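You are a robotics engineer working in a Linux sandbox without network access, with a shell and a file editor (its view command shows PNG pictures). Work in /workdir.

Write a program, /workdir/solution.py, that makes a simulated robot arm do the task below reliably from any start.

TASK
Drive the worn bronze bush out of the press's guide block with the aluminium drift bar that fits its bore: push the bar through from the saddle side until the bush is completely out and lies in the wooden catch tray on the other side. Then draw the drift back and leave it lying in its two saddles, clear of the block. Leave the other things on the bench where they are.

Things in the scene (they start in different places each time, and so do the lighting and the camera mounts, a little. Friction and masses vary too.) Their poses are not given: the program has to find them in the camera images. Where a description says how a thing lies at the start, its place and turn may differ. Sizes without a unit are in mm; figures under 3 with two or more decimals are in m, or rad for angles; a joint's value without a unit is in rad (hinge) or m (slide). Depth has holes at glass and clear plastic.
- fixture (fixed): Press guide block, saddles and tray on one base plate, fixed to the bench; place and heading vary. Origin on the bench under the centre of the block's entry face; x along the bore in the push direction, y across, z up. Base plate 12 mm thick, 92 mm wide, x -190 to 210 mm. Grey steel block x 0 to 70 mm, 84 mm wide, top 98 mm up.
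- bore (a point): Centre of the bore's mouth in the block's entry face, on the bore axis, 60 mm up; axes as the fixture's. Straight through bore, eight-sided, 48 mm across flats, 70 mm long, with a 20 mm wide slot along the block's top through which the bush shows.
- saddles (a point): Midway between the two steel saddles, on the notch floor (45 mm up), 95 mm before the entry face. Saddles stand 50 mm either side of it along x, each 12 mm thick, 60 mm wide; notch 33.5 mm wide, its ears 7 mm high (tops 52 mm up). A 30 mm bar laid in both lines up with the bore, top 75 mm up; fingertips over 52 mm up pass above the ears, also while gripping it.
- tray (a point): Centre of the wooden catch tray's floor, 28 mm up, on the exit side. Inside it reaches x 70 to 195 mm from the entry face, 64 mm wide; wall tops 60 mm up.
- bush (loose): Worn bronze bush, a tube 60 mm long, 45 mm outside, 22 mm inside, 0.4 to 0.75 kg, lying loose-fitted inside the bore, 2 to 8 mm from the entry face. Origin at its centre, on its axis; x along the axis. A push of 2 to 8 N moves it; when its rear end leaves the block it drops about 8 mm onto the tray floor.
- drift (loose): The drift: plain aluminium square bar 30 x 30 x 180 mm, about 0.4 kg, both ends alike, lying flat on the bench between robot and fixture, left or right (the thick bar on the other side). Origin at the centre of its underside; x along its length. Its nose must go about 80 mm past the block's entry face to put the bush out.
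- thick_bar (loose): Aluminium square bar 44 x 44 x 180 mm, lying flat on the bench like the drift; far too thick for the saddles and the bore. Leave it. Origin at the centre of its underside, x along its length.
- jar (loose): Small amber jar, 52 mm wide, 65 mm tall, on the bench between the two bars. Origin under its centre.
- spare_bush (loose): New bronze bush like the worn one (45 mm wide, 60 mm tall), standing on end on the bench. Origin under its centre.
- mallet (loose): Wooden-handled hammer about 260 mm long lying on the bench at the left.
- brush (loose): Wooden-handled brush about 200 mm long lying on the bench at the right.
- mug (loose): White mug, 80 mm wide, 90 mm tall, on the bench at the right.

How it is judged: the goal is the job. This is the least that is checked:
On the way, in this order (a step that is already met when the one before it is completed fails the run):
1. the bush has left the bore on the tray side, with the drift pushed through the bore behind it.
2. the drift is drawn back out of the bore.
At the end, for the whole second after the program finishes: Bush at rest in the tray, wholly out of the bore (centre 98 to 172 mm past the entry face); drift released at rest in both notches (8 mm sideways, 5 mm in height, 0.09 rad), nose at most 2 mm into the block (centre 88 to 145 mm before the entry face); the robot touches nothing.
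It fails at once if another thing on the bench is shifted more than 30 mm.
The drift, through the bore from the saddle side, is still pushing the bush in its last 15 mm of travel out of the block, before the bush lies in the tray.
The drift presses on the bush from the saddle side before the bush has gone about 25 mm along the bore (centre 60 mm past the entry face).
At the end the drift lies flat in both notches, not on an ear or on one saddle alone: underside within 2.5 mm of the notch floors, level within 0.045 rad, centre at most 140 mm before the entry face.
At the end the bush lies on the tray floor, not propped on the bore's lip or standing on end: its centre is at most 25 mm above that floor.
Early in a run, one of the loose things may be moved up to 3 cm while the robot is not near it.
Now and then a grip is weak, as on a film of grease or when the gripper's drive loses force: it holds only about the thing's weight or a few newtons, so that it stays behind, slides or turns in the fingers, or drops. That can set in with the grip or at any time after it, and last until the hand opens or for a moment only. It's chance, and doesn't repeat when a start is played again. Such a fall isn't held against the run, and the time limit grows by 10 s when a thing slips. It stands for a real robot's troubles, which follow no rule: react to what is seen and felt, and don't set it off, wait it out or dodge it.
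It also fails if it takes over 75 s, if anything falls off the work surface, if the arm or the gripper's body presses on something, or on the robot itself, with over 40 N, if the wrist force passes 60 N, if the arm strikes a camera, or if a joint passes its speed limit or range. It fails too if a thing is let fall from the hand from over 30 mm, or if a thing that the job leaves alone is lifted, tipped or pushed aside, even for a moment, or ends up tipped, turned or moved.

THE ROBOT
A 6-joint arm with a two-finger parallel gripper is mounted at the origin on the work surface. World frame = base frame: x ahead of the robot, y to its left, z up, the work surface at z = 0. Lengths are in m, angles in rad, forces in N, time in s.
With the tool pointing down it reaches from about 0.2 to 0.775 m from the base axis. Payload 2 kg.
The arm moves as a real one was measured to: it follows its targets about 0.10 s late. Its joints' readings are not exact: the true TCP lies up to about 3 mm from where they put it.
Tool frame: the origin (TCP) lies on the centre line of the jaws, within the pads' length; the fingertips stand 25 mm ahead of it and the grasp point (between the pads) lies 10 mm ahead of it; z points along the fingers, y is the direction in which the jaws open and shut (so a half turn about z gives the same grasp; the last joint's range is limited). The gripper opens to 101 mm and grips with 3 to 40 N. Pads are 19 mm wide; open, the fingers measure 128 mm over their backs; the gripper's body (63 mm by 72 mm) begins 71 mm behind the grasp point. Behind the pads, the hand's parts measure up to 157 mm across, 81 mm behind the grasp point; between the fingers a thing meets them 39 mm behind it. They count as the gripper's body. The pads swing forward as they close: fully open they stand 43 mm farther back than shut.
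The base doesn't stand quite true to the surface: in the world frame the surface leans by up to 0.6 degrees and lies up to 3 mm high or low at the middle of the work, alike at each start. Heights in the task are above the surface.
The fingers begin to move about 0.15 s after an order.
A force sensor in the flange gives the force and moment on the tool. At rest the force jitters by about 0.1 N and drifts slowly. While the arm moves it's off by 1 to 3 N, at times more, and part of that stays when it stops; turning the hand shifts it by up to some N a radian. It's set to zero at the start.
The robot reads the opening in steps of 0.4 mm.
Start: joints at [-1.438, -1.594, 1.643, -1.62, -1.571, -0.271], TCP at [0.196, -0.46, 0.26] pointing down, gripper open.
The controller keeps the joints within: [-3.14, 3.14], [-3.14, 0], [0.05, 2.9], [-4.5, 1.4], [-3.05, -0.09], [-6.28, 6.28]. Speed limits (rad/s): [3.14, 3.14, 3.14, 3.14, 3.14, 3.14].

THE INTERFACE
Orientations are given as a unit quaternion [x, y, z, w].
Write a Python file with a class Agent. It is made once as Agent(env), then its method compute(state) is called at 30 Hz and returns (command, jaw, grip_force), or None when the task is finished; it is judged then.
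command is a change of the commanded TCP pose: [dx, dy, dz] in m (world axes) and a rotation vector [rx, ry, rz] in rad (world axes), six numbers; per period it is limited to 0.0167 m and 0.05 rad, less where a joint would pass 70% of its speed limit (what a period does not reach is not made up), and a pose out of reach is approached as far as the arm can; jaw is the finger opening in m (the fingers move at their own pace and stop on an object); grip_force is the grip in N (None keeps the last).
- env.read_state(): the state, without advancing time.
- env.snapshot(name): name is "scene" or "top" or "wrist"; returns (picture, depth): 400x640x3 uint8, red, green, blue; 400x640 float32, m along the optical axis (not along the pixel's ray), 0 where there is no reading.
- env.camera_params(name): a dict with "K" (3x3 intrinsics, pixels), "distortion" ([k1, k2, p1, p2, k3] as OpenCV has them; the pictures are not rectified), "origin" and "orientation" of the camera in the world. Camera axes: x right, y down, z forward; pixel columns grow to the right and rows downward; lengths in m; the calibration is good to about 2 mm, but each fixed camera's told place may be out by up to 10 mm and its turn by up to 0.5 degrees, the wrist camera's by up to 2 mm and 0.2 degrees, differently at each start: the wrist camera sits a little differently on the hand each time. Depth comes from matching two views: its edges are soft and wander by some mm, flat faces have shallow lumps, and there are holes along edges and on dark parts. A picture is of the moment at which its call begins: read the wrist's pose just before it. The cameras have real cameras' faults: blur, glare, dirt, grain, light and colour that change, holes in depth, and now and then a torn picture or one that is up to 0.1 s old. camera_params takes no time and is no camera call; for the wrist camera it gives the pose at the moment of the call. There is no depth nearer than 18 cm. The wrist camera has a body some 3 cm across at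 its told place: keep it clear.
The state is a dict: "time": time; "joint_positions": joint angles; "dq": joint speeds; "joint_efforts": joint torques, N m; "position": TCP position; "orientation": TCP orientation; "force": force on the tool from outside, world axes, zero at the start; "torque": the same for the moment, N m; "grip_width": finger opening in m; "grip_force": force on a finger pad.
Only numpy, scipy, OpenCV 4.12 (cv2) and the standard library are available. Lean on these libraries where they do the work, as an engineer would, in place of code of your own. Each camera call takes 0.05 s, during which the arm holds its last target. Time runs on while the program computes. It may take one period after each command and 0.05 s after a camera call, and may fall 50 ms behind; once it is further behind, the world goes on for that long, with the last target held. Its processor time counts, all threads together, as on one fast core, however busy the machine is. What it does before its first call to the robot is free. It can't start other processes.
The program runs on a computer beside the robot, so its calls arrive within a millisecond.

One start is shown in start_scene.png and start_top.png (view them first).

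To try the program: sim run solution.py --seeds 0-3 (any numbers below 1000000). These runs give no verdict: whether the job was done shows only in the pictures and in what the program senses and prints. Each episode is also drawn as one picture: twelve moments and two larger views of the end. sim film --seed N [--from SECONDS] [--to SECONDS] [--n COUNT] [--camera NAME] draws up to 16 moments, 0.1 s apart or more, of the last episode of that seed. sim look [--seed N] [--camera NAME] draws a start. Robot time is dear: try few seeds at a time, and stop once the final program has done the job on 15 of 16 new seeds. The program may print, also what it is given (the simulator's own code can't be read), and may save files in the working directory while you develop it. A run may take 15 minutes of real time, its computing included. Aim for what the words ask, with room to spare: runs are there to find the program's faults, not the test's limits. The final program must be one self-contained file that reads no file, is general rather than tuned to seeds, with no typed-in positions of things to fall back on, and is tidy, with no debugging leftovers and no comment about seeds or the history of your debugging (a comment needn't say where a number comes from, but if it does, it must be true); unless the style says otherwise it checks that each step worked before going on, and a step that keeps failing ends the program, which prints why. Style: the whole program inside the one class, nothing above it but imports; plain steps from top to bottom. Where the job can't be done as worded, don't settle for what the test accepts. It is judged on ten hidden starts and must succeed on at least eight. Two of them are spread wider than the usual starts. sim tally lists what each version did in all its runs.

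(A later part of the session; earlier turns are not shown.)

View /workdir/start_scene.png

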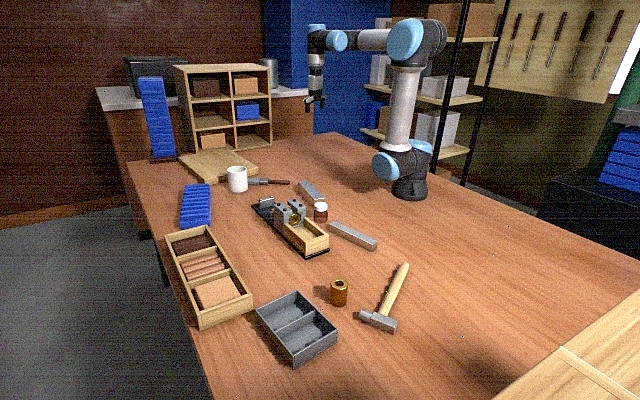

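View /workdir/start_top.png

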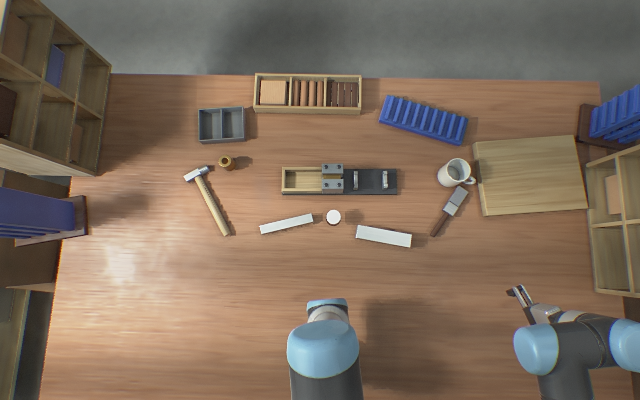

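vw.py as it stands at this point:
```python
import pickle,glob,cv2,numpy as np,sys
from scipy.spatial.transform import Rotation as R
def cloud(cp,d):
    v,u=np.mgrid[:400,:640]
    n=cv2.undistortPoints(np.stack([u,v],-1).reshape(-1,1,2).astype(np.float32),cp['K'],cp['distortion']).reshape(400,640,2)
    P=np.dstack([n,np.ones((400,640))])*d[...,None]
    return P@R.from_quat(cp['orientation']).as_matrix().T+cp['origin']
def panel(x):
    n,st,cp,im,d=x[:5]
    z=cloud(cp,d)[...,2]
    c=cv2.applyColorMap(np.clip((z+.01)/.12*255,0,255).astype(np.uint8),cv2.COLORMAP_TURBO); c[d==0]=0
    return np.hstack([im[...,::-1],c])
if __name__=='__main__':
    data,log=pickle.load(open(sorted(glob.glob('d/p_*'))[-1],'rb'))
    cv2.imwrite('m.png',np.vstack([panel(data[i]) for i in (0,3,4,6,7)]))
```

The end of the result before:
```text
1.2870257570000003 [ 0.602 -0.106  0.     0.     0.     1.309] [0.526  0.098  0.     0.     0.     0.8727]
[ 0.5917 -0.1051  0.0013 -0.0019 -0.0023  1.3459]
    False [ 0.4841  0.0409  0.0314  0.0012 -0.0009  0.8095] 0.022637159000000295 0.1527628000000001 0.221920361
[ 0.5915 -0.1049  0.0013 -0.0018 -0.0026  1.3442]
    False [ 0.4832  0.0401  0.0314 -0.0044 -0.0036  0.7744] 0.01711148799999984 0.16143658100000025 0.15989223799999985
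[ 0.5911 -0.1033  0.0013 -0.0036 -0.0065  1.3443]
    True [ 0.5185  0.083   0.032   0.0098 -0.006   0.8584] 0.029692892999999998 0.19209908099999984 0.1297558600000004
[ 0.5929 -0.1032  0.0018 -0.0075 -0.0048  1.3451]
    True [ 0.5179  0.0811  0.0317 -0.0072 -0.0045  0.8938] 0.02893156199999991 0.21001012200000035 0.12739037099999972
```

```bash
cd /workdir; cat > hooks.py <<'E'

import pickle, time
Base = Agent
np.set_printoptions(precision=4,suppress=True,linewidth=150)
class Rec:
    def __init__(s,env): s.env=env; s.data=[]
    def camera_params(s,n): return s.env.camera_params(n)
    def snapshot(s,n):
        st=s.env.read_state(); cp=s.env.camera_params(n); r=s.env.snapshot(n); s.data.append((n,st,cp,r[0],r[1].copy())); return r
def pr(T): return np.r_[T[:3,3],Rotation.from_matrix(T[:3,:3]).as_euler('xyz')]
class Agent(Base):
    def __init__(s,env):
        super().__init__(Rec(env)); s.log=[]
    def compute(s,st):
        r=super().compute(st); s.log.append(dict(st,target=s.target,jaw=s.jaw))
        if r is None: pickle.dump((s.env.data,s.log,s.fixture,s.camera_error),open(f'd/r_{int(time.time()*10)}.pk','wb'))
        return r
    def measure_fixture(s):
        yield from super().measure_fixture(); s.say(f'fix {pr(s.fixture)} cam {s.camera_error}')
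    def see_drift(s,im):
        d,w=super().see_drift(im); s.say(f'drift {w} {None if d is None else pr(np.linalg.inv(s.fixture)@d)} bush {s.bush_in_tray(im.reshape(-1,3))}'); return d,w
    def see_held_drift(s):
        r=super().see_held_drift(); s.say(f'held {np.array(r)} w {s.state["grip_width"]:.4f} f {s.state["grip_force"]:.1f}'); return r
E
cat solution.py hooks.py > dev.py; sim run dev.py --seeds 0-1
```

```text
seed 0: ran (39.81 s, 1.16 s of it while the program computed)
  peaks (forces smoothed over 0.04 s; joint_speed as a share of its limit): {'wrist_N': 9.21, 'joint_speed': 0.7}
  printed:
      6.1 s  fix [ 0.592  -0.1044  0.002  -0.0051 -0.0037  1.3452] cam [-0.0014 -0.0006  0.    ]
      7.3 s  drift True [ 0.1652  0.1127  0.0296  0.0114  0.006  -0.4884] bush False
     12.4 s  held [0.0004 0.0055 0.0665] w 0.0285 f 36.5
     14.9 s  held [0.0004 0.0053 0.0675] w 0.0285 f 36.5
     20.3 s  drift False [ 0.1579 -0.2672  0.0252  0.1228  0.0037 -1.4849] bush False
     23.8 s  drift False [ 0.1657 -0.2788  0.0275 -0.001  -0.0069 -1.3153] bush False
     26.4 s  drift True [-0.1106 -0.0005  0.0749  0.0445 -0.0059  0.0029] bush False
     30.6 s  held [-0.0001  0.0163  0.0305] w 0.0285 f 36.2
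     33.2 s  held [0.0008 0.0035 0.0346] w 0.0285 f 36.3
     38.4 s  drift True [-0.1141 -0.0006  0.0751  0.0056  0.0015  0.001 ] bush True
     38.4 s  done: the bush lies in the tray and the drift in its saddles
seed 1: ran (33.96 s, 1.14 s of it while the program computed)
  peaks (forces smoothed over 0.04 s; joint_speed as a share of its limit): {'wrist_N': 7.77, 'joint_speed': 0.41}
  printed:
      6.5 s  fix [ 0.5502  0.1197  0.0012 -0.0054 -0.0009  1.7916] cam [-0.0012 -0.0019 -0.    ]
      7.9 s  drift True [-0.2341  0.1097  0.0298 -0.0036 -0.0056  0.3338] bush False
     13.0 s  held [-0.0004 -0.0035  0.0635] w 0.0285 f 36.6
     15.0 s  held [-0.0004 -0.0046  0.0645] w 0.0285 f 36.6
     20.3 s  drift True [-0.1122  0.0002  0.0749 -0.005   0.0006  0.0012] bush False
     24.5 s  held [-0.0003  0.0111  0.0286] w 0.0285 f 36.3
     27.2 s  held [-0.0002 -0.0044  0.0287] w 0.0285 f 36.6
     32.6 s  drift True [-0.1114 -0.0002  0.075  -0.0021  0.0032  0.0055] bush True
     32.6 s  done: the bush lies in the tray and the drift in its saddles
seed 0 drawn, picture: /workdir/pics/film_3_0.png
seed 1 drawn, picture: /workdir/pics/film_3_1.png
2 run
```

View /workdir/pics/film_3_0.png

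```bash
cd /workdir; cat > pl.py <<'E'
from vw import *
f=sorted(glob.glob('d/r_*'))[int(sys.argv[1])]
data,log,F,ce=pickle.load(open(f,'rb'))
np.set_printoptions(precision=1,suppress=True,linewidth=150)
if sys.argv[2]=='im':
    print([(i,x[0],round(x[1]['time'],1)) for i,x in enumerate(data)])
    cv2.imwrite('m.png',np.vstack([panel(data[int(i)]) for i in sys.argv[3:]]))
else:
    for s in log[::int(sys.argv[4])]:
        if float(sys.argv[2])<s['time']<float(sys.argv[3]):
            L=lambda p:(p-F[:3,3])@F[:3,:3]*1000
            print(f"{s['time']:.2f}",L(s['position']),L(s['target'][:3,3]),s['force']@F[:3,:3],f"{s['grip_width']*1000:.1f} {s['grip_force']:.1f}")
E
python3 pl.py 0 im 5 7 10 12 13; python3 pl.py 0 14.5 38 4
```

View /workdir/m.png

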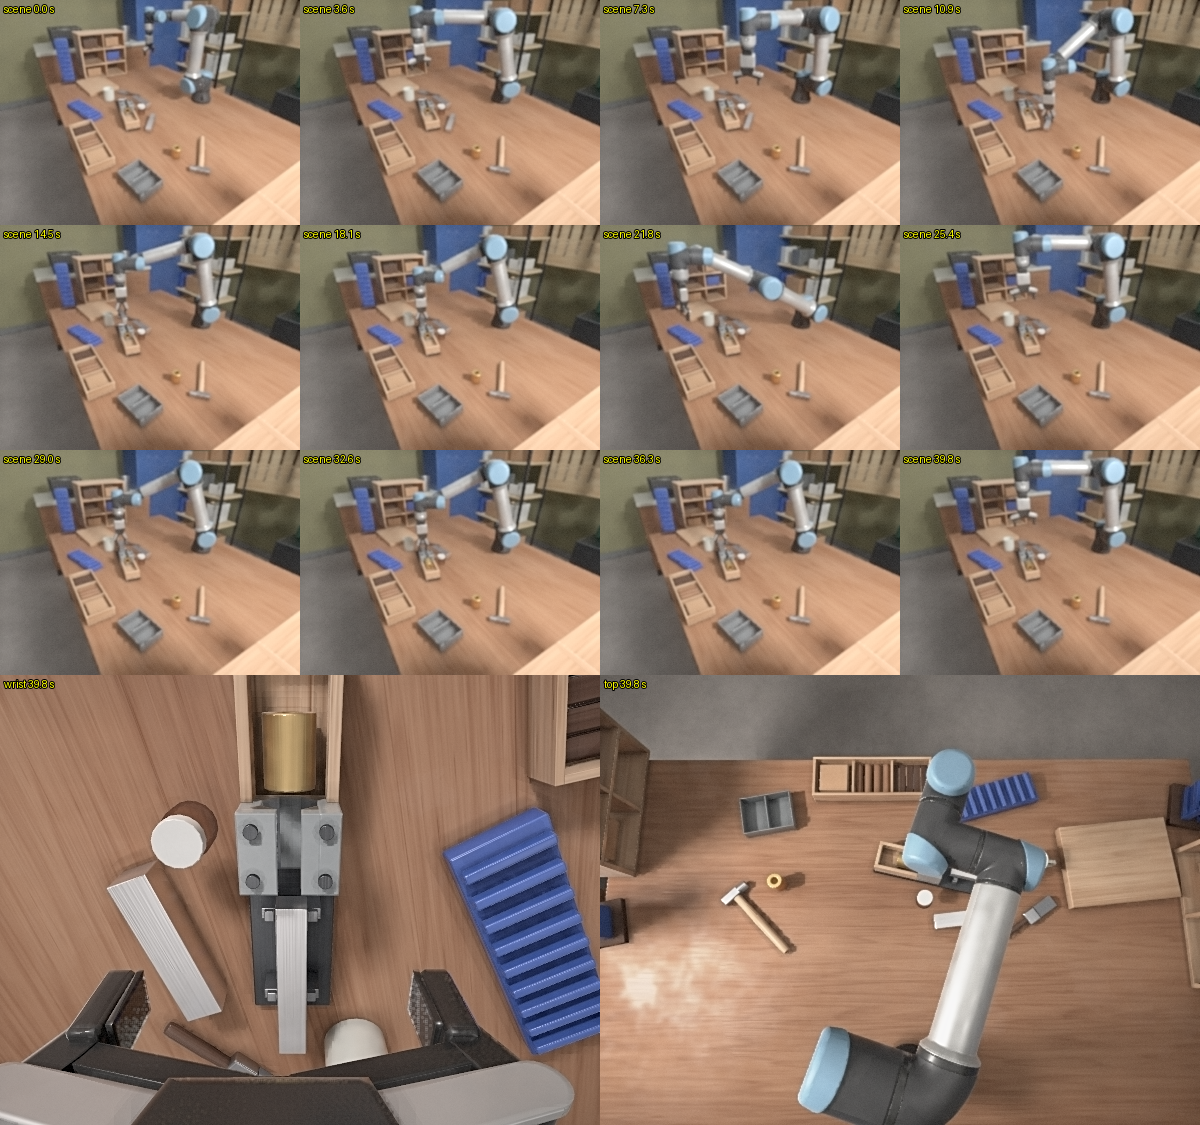

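```text
[(0, 'top', 0.0), (1, 'top', 0.1), (2, 'wrist', 3.4), (3, 'wrist', 6.5), (4, 'wrist', 7.9), (5, 'wrist', 13.0), (6, 'wrist', 15.0), (7, 'wrist', 20.3), (8, 'wrist', 24.5), (9, 'wrist', 27.2), (10, 'wrist', 32.6)]
14.59 [-111.9    0.2  161.6] [-112.   -0.  162.] [ 5.9  2.1 -4.2] 28.5 36.6
14.72 [-111.9    0.2  161.6] [-112.   -0.  162.] [ 5.9  2.2 -4.2] 28.5 36.6
14.86 [-111.9    0.2  161.6] [-112.   -0.  162.] [ 5.9  2.1 -4.2] 28.5 36.6
15.04 [-111.9    0.2  161.6] [-112.    -0.   161.8] [ 5.9  2.  -4.1] 28.5 36.6
15.18 [-111.9    0.2  161.1] [-112.    -0.   157.3] [ 5.9  2.2 -3.7] 28.5 36.6
15.31 [-112.     0.1  155.6] [-112.     0.   144.6] [ 6.3  2.1 -3.6] 28.5 36.6
15.44 [-111.9    0.1  142.8] [-112.    -0.   129.2] [ 5.8  1.8 -2.9] 28.5 36.6
15.57 [-111.9    0.2  127.4] [-112.    -0.   113.8] [ 6.1  2.5 -3.8] 28.5 36.6
15.71 [-111.9    0.2  112.1] [-112.    -0.    99.9] [ 6.2  2.5 -4.3] 28.5 36.6
15.84 [-111.8    0.3   99. ] [-112.    -0.    93.3] [ 5.7  2.2 -4.6] 28.5 36.6
15.97 [-111.8    0.4   93. ] [-112.    -0.    92.6] [ 6.   2.1 -4.1] 28.5 36.6
16.11 [-111.9    0.3   92.2] [-112.    -0.    92.6] [ 5.6  2.4 -3.5] 28.5 36.6
16.24 [-111.9    0.3   92.2] [-112.    -0.    92.6] [ 6.   2.4 -3.3] 28.5 36.6
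16.38 [-111.9    0.3   92.2] [-112.    -0.    92.6] [ 5.9  2.3 -3.2] 28.5 36.6
16.51 [-111.9    0.3   92.3] [-112.    -0.    92.6] [ 5.8  2.3 -3.5] 28.5 36.6
16.64 [-111.9    0.3   92.2] [-112.    -0.    92.6] [ 5.9  1.9 -3.6] 28.5 36.6
16.77 [-111.9    0.2   92.2] [-112.    -0.    91.7] [ 5.8  2.2 -3.5] 28.5 36.6
16.91 [-111.9    0.2   91.1] [-112.    -0.    90.1] [ 5.9  2.1 -3.9] 28.5 36.6
17.04 [-111.9    0.3   89.6] [-112.    -0.    88.5] [ 5.8  2.3 -3.7] 28.5 36.6
17.18 [-111.9    0.3   88. ] [-112.    -0.    86.9] [ 6.4  1.8 -3.8] 28.5 36.6
17.31 [-111.9    0.3   86.4] [-112.    -0.    85.4] [ 6.1  1.8 -4. ] 28.5 36.6
17.44 [-111.9    0.3   84.8] [-112.    -0.    83.8] [ 6.1  1.9 -3.7] 28.5 36.6
17.57 [-111.9    0.3   83.2] [-112.    -0.    82.2] [ 6.3  2.1 -3.8] 28.5 36.6
17.71 [-112.     0.1   82. ] [-111.9    0.2   82.1] [7.3 4.3 6.8] 28.5 37.9
17.84 [-111.9    0.1   82.1] [-111.9    0.2   82.1] [ 6.3  1.3 -0.3] 28.5 37.0
17.98 [-111.9    0.2   82.1] [-111.9    0.2   82.1] [6.1 1.3 0. ] 28.5 37.0
18.11 [-111.9    0.3   82. ] [-111.9    0.2   82.1] [6.6 1.8 0.6] 33.6 0.0
18.24 [-111.9    0.2   82.1] [-111.9    0.2   82.1] [6.4 2.  0.5] 46.0 0.0
18.38 [-111.9    0.2   82.1] [-111.9    0.2   82.1] [6.2 2.  0.7] 46.0 0.0
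18.51 [-111.9    0.2   82.1] [-111.9    0.2   83.3] [6.2 2.1 0.4] 46.0 0.0
18.64 [-111.8    0.4   84.4] [-111.9    0.2   96. ] [ 5.9  1.7 -0.5] 46.0 0.0
18.77 [-111.8    0.4   98.7] [-111.9    0.   122.5] [ 6.8  2.5 -1.2] 46.0 0.0
18.91 [-111.9   -0.1  124.5] [-111.8   -0.1  143.5] [ 5.5  1.8 -0.1] 46.0 0.0
19.04 [-112.    -0.4  143.7] [-111.8   -0.1  148.8] [5.8 2.1 0.4] 46.0 0.0
19.18 [-111.9   -0.3  148.7] [-110.2   -0.1  150.2] [5.9 2.2 0. ] 46.0 0.0
19.31 [-108.5   -0.   151.4] [-92.9  -0.3 163.8] [ 4.4  1.5 -1.1] 51.1 0.0
19.44 [-88.8  -0.2 166.6] [-56.1  -0.6 192.5] [ 4.1  1.8 -0.8] 67.9 0.0
19.57 [-52.4  -0.9 195.3] [-15.6  -0.9 224.2] [ 5.8  1.7 -0.6] 84.7 0.0
19.71 [-12.1  -1.4 227. ] [ 23.3  -1.3 254.7] [5.  2.5 0.1] 97.1 0.0
19.84 [ 25.2  -1.7 256.4] [ 46.4  -1.4 272.8] [6.4 1.6 0.5] 100.0 0.0
19.98 [ 46.   -1.7 272.7] [ 50.2  -1.5 275.8] [6.9 2.4 0.7] 100.0 0.0
20.11 [ 50.1  -1.5 275.7] [ 50.2  -1.5 275.8] [ 6.1  2.  -0.3] 100.0 0.0
20.24 [ 50.3  -1.5 275.8] [ 50.2  -1.5 275.8] [ 5.7  2.1 -0.5] 100.0 0.0
20.43 [ 50.2  -1.5 275.8] [ 49.7  -1.5 275.4] [ 5.8  1.8 -0.5] 100.0 0.0
20.56 [ 48.6  -1.5 274.9] [ 36.6  -1.4 268. ] [6.7 2.3 0.4] 99.3 0.0
20.69 [ 32.6  -1.6 265.9] [  0.1  -1.2 247.2] [7.9 2.2 1.6] 88.3 0.0
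20.82 [ -4.2  -1.6 244.8] [-44.3  -0.9 221.9] [6.6 2.5 0.9] 71.5 0.0
20.96 [-48.2  -1.3 219.6] [-88.8  -0.6 196.5] [ 6.4  2.3 -0.4] 50.0 0.0
21.09 [-92.7  -1.  194.3] [-132.7   -0.3  171.5] [5.9 2.1 0. ] 46.0 0.0
21.23 [-135.5   -0.6  169.8] [-164.1   -0.1  153.5] [ 5.4  2.8 -1.5] 46.0 0.0
21.36 [-164.     0.   153.4] [-172.1   -0.1  149. ] [ 4.8  2.1 -1. ] 46.0 0.0
21.49 [-171.7    0.1  149. ] [-172.2   -0.1  148.1] [ 6.3  2.2 -0.1] 46.0 0.0
21.62 [-172.2   -0.1  147.2] [-172.2   -0.   140.5] [6.  2.3 0.5] 46.0 0.0
21.76 [-172.2   -0.1  139.6] [-172.2   -0.   132.9] [6.1 1.7 0.6] 46.0 0.0
21.89 [-172.1    0.1  133.1] [-172.2   -0.   132. ] [ 5.9  2.5 -0. ] 46.0 0.0
22.02 [-172.1    0.   132. ] [-172.2   -0.   132. ] [6.1 2.4 0.3] 46.0 0.0
22.16 [-172.2    0.   132. ] [-172.2   -0.   131.4] [6.1 2.2 0.2] 46.0 0.0
22.29 [-172.2   -0.1  130.6] [-172.2   -0.   124. ] [6.  1.9 1.1] 46.0 0.0
22.43 [-172.2   -0.1  123.2] [-172.2   -0.   115. ] [5.9 1.8 0.1] 46.0 0.0
22.56 [-172.2   -0.   114.1] [-172.2   -0.   105.9] [5.9 1.6 0.8] 46.0 0.0
22.69 [-172.2   -0.   105. ] [-172.2   -0.    96.8] [5.5 1.5 0.8] 46.0 0.0
22.82 [-172.2   -0.    96. ] [-172.2    0.    87.7] [6.  1.6 0.6] 46.0 0.0
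22.96 [-172.2    0.    87. ] [-172.2   -0.    82.1] [6.4 1.8 0.7] 46.0 0.0
23.09 [-172.1    0.1   82.3] [-172.2   -0.    82. ] [6.7 2.1 0.1] 46.0 0.0
23.23 [-172.2    0.    82. ] [-172.2   -0.    82. ] [6.2 1.7 0.5] 46.0 0.0
23.36 [-172.2    0.    82. ] [-172.2   -0.    82. ] [6.6 1.8 0.5] 46.0 0.0
23.49 [-172.2    0.    82. ] [-172.2   -0.    82. ] [6.1 1.8 0.5] 36.9 0.0
23.62 [-172.2   -0.1   82.3] [-172.2   -0.    82. ] [6.6 2.7 4.7] 28.8 36.0
23.76 [-172.2   -0.1   82.3] [-172.2   -0.    82. ] [6.8 2.7 4.7] 28.8 36.0
23.89 [-172.2   -0.1   82.3] [-172.2   -0.    82. ] [6.7 2.6 4.6] 28.8 36.0
24.02 [-172.2   -0.1   82.3] [-172.2   -0.    82. ] [6.8 2.6 4.5] 28.8 36.0
24.16 [-172.2   -0.1   82.3] [-172.2    0.    82.6] [6.3 2.2 3.1] 28.8 35.9
24.29 [-172.1    0.1   82.6] [-172.2   -0.    83. ] [ 6.1  1.7 -2. ] 28.5 36.2
24.43 [-172.1    0.1   82.8] [-172.2   -0.    83. ] [ 6.1  1.5 -2.6] 28.5 36.3
24.61 [-172.1    0.1   82.8] [-171.7   -0.    83. ] [ 6.1  1.5 -2.2] 28.5 36.3
24.74 [-171.1    0.2   82.8] [-166.4   -0.    83. ] [ 5.4  1.6 -2.5] 28.5 36.3
24.88 [-165.8    0.2   82.7] [-159.8   -0.    83. ] [ 5.2  2.  -2.5] 28.5 36.3
25.01 [-159.2    0.2   82.8] [-153.3   -0.    83. ] [ 5.   1.4 -2.6] 28.5 36.3
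25.14 [-152.6    0.2   82.8] [-146.7   -0.    83. ] [ 5.3  1.5 -2.1] 28.5 36.3
25.27 [-146.1    0.2   82.8] [-140.1    0.    83. ] [ 5.4  1.7 -2.3] 28.5 36.3
25.41 [-139.7    0.1   82.8] [-133.5   -0.    83. ] [ 3.4  1.9 -2.7] 28.5 36.4
25.54 [-133.2    0.1   82.8] [-126.9   -0.    83. ] [ 3.4  1.8 -3.4] 28.5 36.4
25.68 [-126.6    0.1   82.8] [-120.4   -0.    83. ] [ 3.6  1.4 -3. ] 28.5 36.4
25.81 [-120.     0.1   82.8] [-113.8   -0.    83. ] [ 4.2  2.1 -2.7] 28.5 36.4
25.94 [-113.4    0.1   82.8] [-107.2   -0.    83. ] [ 3.6  1.5 -2.3] 28.5 36.4
26.07 [-106.8    0.2   82.8] [-100.6   -0.    83. ] [ 3.9  1.5 -2.8] 28.5 36.4
26.21 [-100.1    0.2   82.8] [-94.1  -0.   83. ] [ 5.1  1.1 -2.9] 28.5 36.4
26.34 [-93.6   0.2  82.8] [-87.5  -0.   83. ] [ 4.9  1.5 -3.1] 28.5 36.4
26.48 [-87.    0.2  82.8] [-80.9  -0.   83. ] [ 5.   1.8 -3.5] 28.5 36.4
26.61 [-80.5   0.2  82.7] [-74.3  -0.   83. ] [ 4.7  1.9 -3.9] 28.5 36.4
26.74 [-73.9   0.2  82.7] [-67.8  -0.   83. ] [ 4.   2.2 -3.9] 28.5 36.6
26.88 [-67.4   0.2  82.7] [-62.5  -0.   83. ] [ 4.8  2.2 -3.9] 28.5 36.6
27.01 [-62.8   0.2  82.7] [-62.  -0.  83.] [ 5.2  2.  -4.2] 28.5 36.6
27.14 [-62.2   0.2  82.7] [-62.  -0.  83.] [ 4.4  2.  -4.2] 28.5 36.6
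27.32 [-62.2   0.3  82.7] [-63.6  -0.   83. ] [ 4.7  1.9 -4.3] 28.5 36.6
27.46 [-64.5   0.3  82.7] [-71.  -0.  83.] [ 6.5  2.3 -4.6] 28.5 36.6
27.59 [-71.7   0.3  82.6] [-79.  -0.  83.] [ 6.5  1.7 -4.1] 28.5 36.6
27.73 [-79.6   0.2  82.7] [-87.  -0.  83.] [ 6.9  1.8 -3.7] 28.5 36.6
27.86 [-87.6   0.2  82.7] [-95.  -0.  83.] [ 6.9  1.7 -3.2] 28.5 36.6
27.99 [-95.6   0.2  82.7] [-103.    0.   83.] [ 6.9  1.6 -3. ] 28.5 36.7
28.12 [-103.6    0.2   82.7] [-111.    0.   83.] [ 6.8  1.5 -2.6] 28.5 36.7
28.26 [-111.6    0.2   82.8] [-119.    0.   83.] [ 6.6  2.3 -2.6] 28.5 36.7
28.39 [-119.6    0.2   82.8] [-127.   -0.   83.] [ 6.1  1.7 -2.6] 28.5 36.7
28.52 [-127.6    0.2   82.7] [-135.   -0.   83.] [ 6.8  1.8 -2.4] 28.5 36.7
28.66 [-135.6    0.1   82.8] [-143.    0.   83.] [ 6.6  1.8 -2.8] 28.5 36.7
28.79 [-143.6    0.1   82.8] [-150.9    0.    83. ] [ 6.8  1.6 -2.2] 28.5 36.7
28.93 [-151.5    0.2   82.7] [-158.9    0.    83. ] [ 6.9  2.2 -2.6] 28.5 36.7
29.06 [-159.5    0.1   82.7] [-166.9    0.    83. ] [ 6.7  1.7 -3.1] 28.5 36.7
29.19 [-167.4    0.2   82.7] [-171.8    0.    83. ] [ 6.5  2.2 -2.8] 28.5 36.7
29.32 [-171.5    0.2   82.7] [-171.9    0.    83. ] [ 6.2  2.5 -3. ] 28.5 36.7
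29.46 [-171.8    0.2   82.7] [-171.9    0.    83. ] [ 6.7  2.  -2.5] 28.5 36.7
29.59 [-171.8    0.2   82.7] [-171.9    0.    82.6] [ 6.6  2.1 -2.5] 28.5 36.7
29.73 [-171.9    0.1   82.4] [-171.9    0.    82. ] [7.1 3.3 2.5] 28.5 37.3
29.86 [-172.    -0.1   82.4] [-172.    -0.    82.3] [6.8 2.7 2.4] 28.5 37.3
29.99 [-172.    -0.1   82.4] [-172.    -0.    82.3] [6.5 2.3 0.6] 28.5 37.1
30.12 [-172.    -0.1   82.4] [-172.    -0.    82.3] [6.4 2.  0.8] 28.5 37.1
30.26 [-171.9   -0.    82.3] [-172.    -0.    82.3] [6.4 2.4 0. ] 38.0 0.0
30.39 [-172.    -0.    82.3] [-172.    -0.    82.3] [ 6.5  2.3 -0.2] 46.0 0.0
30.52 [-172.    -0.    82.3] [-172.    -0.    82.3] [ 6.5  2.1 -0.1] 46.0 0.0
30.66 [-171.9   -0.    82.4] [-172.    -0.1   85.5] [ 6.4  2.1 -0.4] 46.0 0.0
30.79 [-171.8    0.2   87.3] [-171.9   -0.2  104.5] [ 5.6  2.4 -0.7] 46.0 0.0
30.93 [-171.9   -0.   107.6] [-171.9   -0.3  133.3] [ 5.6  1.6 -1.3] 46.0 0.0
31.06 [-172.1   -0.6  134.5] [-171.9   -0.4  147.6] [6.4 2.1 0.5] 46.0 0.0
31.19 [-172.    -0.7  147.4] [-171.8   -0.4  149. ] [6.3 1.7 0.3] 46.0 0.0
31.32 [-171.3   -0.4  149.3] [-163.9   -0.4  153.5] [ 5.5  2.2 -0.8] 46.0 0.0
31.46 [-160.4   -0.3  155.2] [-132.5   -0.6  171.5] [ 4.3  2.  -0.4] 59.5 0.0
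31.59 [-127.9   -0.7  173.8] [-88.6  -0.8 196.5] [ 5.3  1.5 -1.1] 76.3 0.0
31.73 [-84.7  -1.2 198.8] [-44.2  -1.  221.9] [5.3 2.8 0.8] 91.6 0.0
31.86 [-40.2  -1.4 224.2] [  0.2  -1.2 247.2] [5.3 2.5 0.1] 100.0 0.0
31.99 [  3.6  -1.7 249.2] [ 36.7  -1.4 268. ] [ 6.1  2.5 -0.3] 100.0 0.0
32.12 [ 37.2  -1.7 268.5] [ 49.7  -1.5 275.4] [6.9 2.  0.3] 100.0 0.0
32.26 [ 49.1  -1.6 275.2] [ 50.2  -1.5 275.8] [6.4 2.2 0.2] 100.0 0.0
32.39 [ 50.3  -1.5 275.8] [ 50.2  -1.5 275.8] [ 5.8  1.8 -0.1] 100.0 0.0
32.52 [ 50.2  -1.5 275.8] [ 50.2  -1.5 275.8] [5.9 1.7 0.1] 100.0 0.0
Traceback (most recent call last):
  File "/workdir/pl.py", line 7, in <module>
    cv2.imwrite('m.png',np.vstack([panel(data[int(i)]) for i in sys.argv[3:]]))
                                         ~~~~^^^^^^^^
IndexError: list index out of range
```

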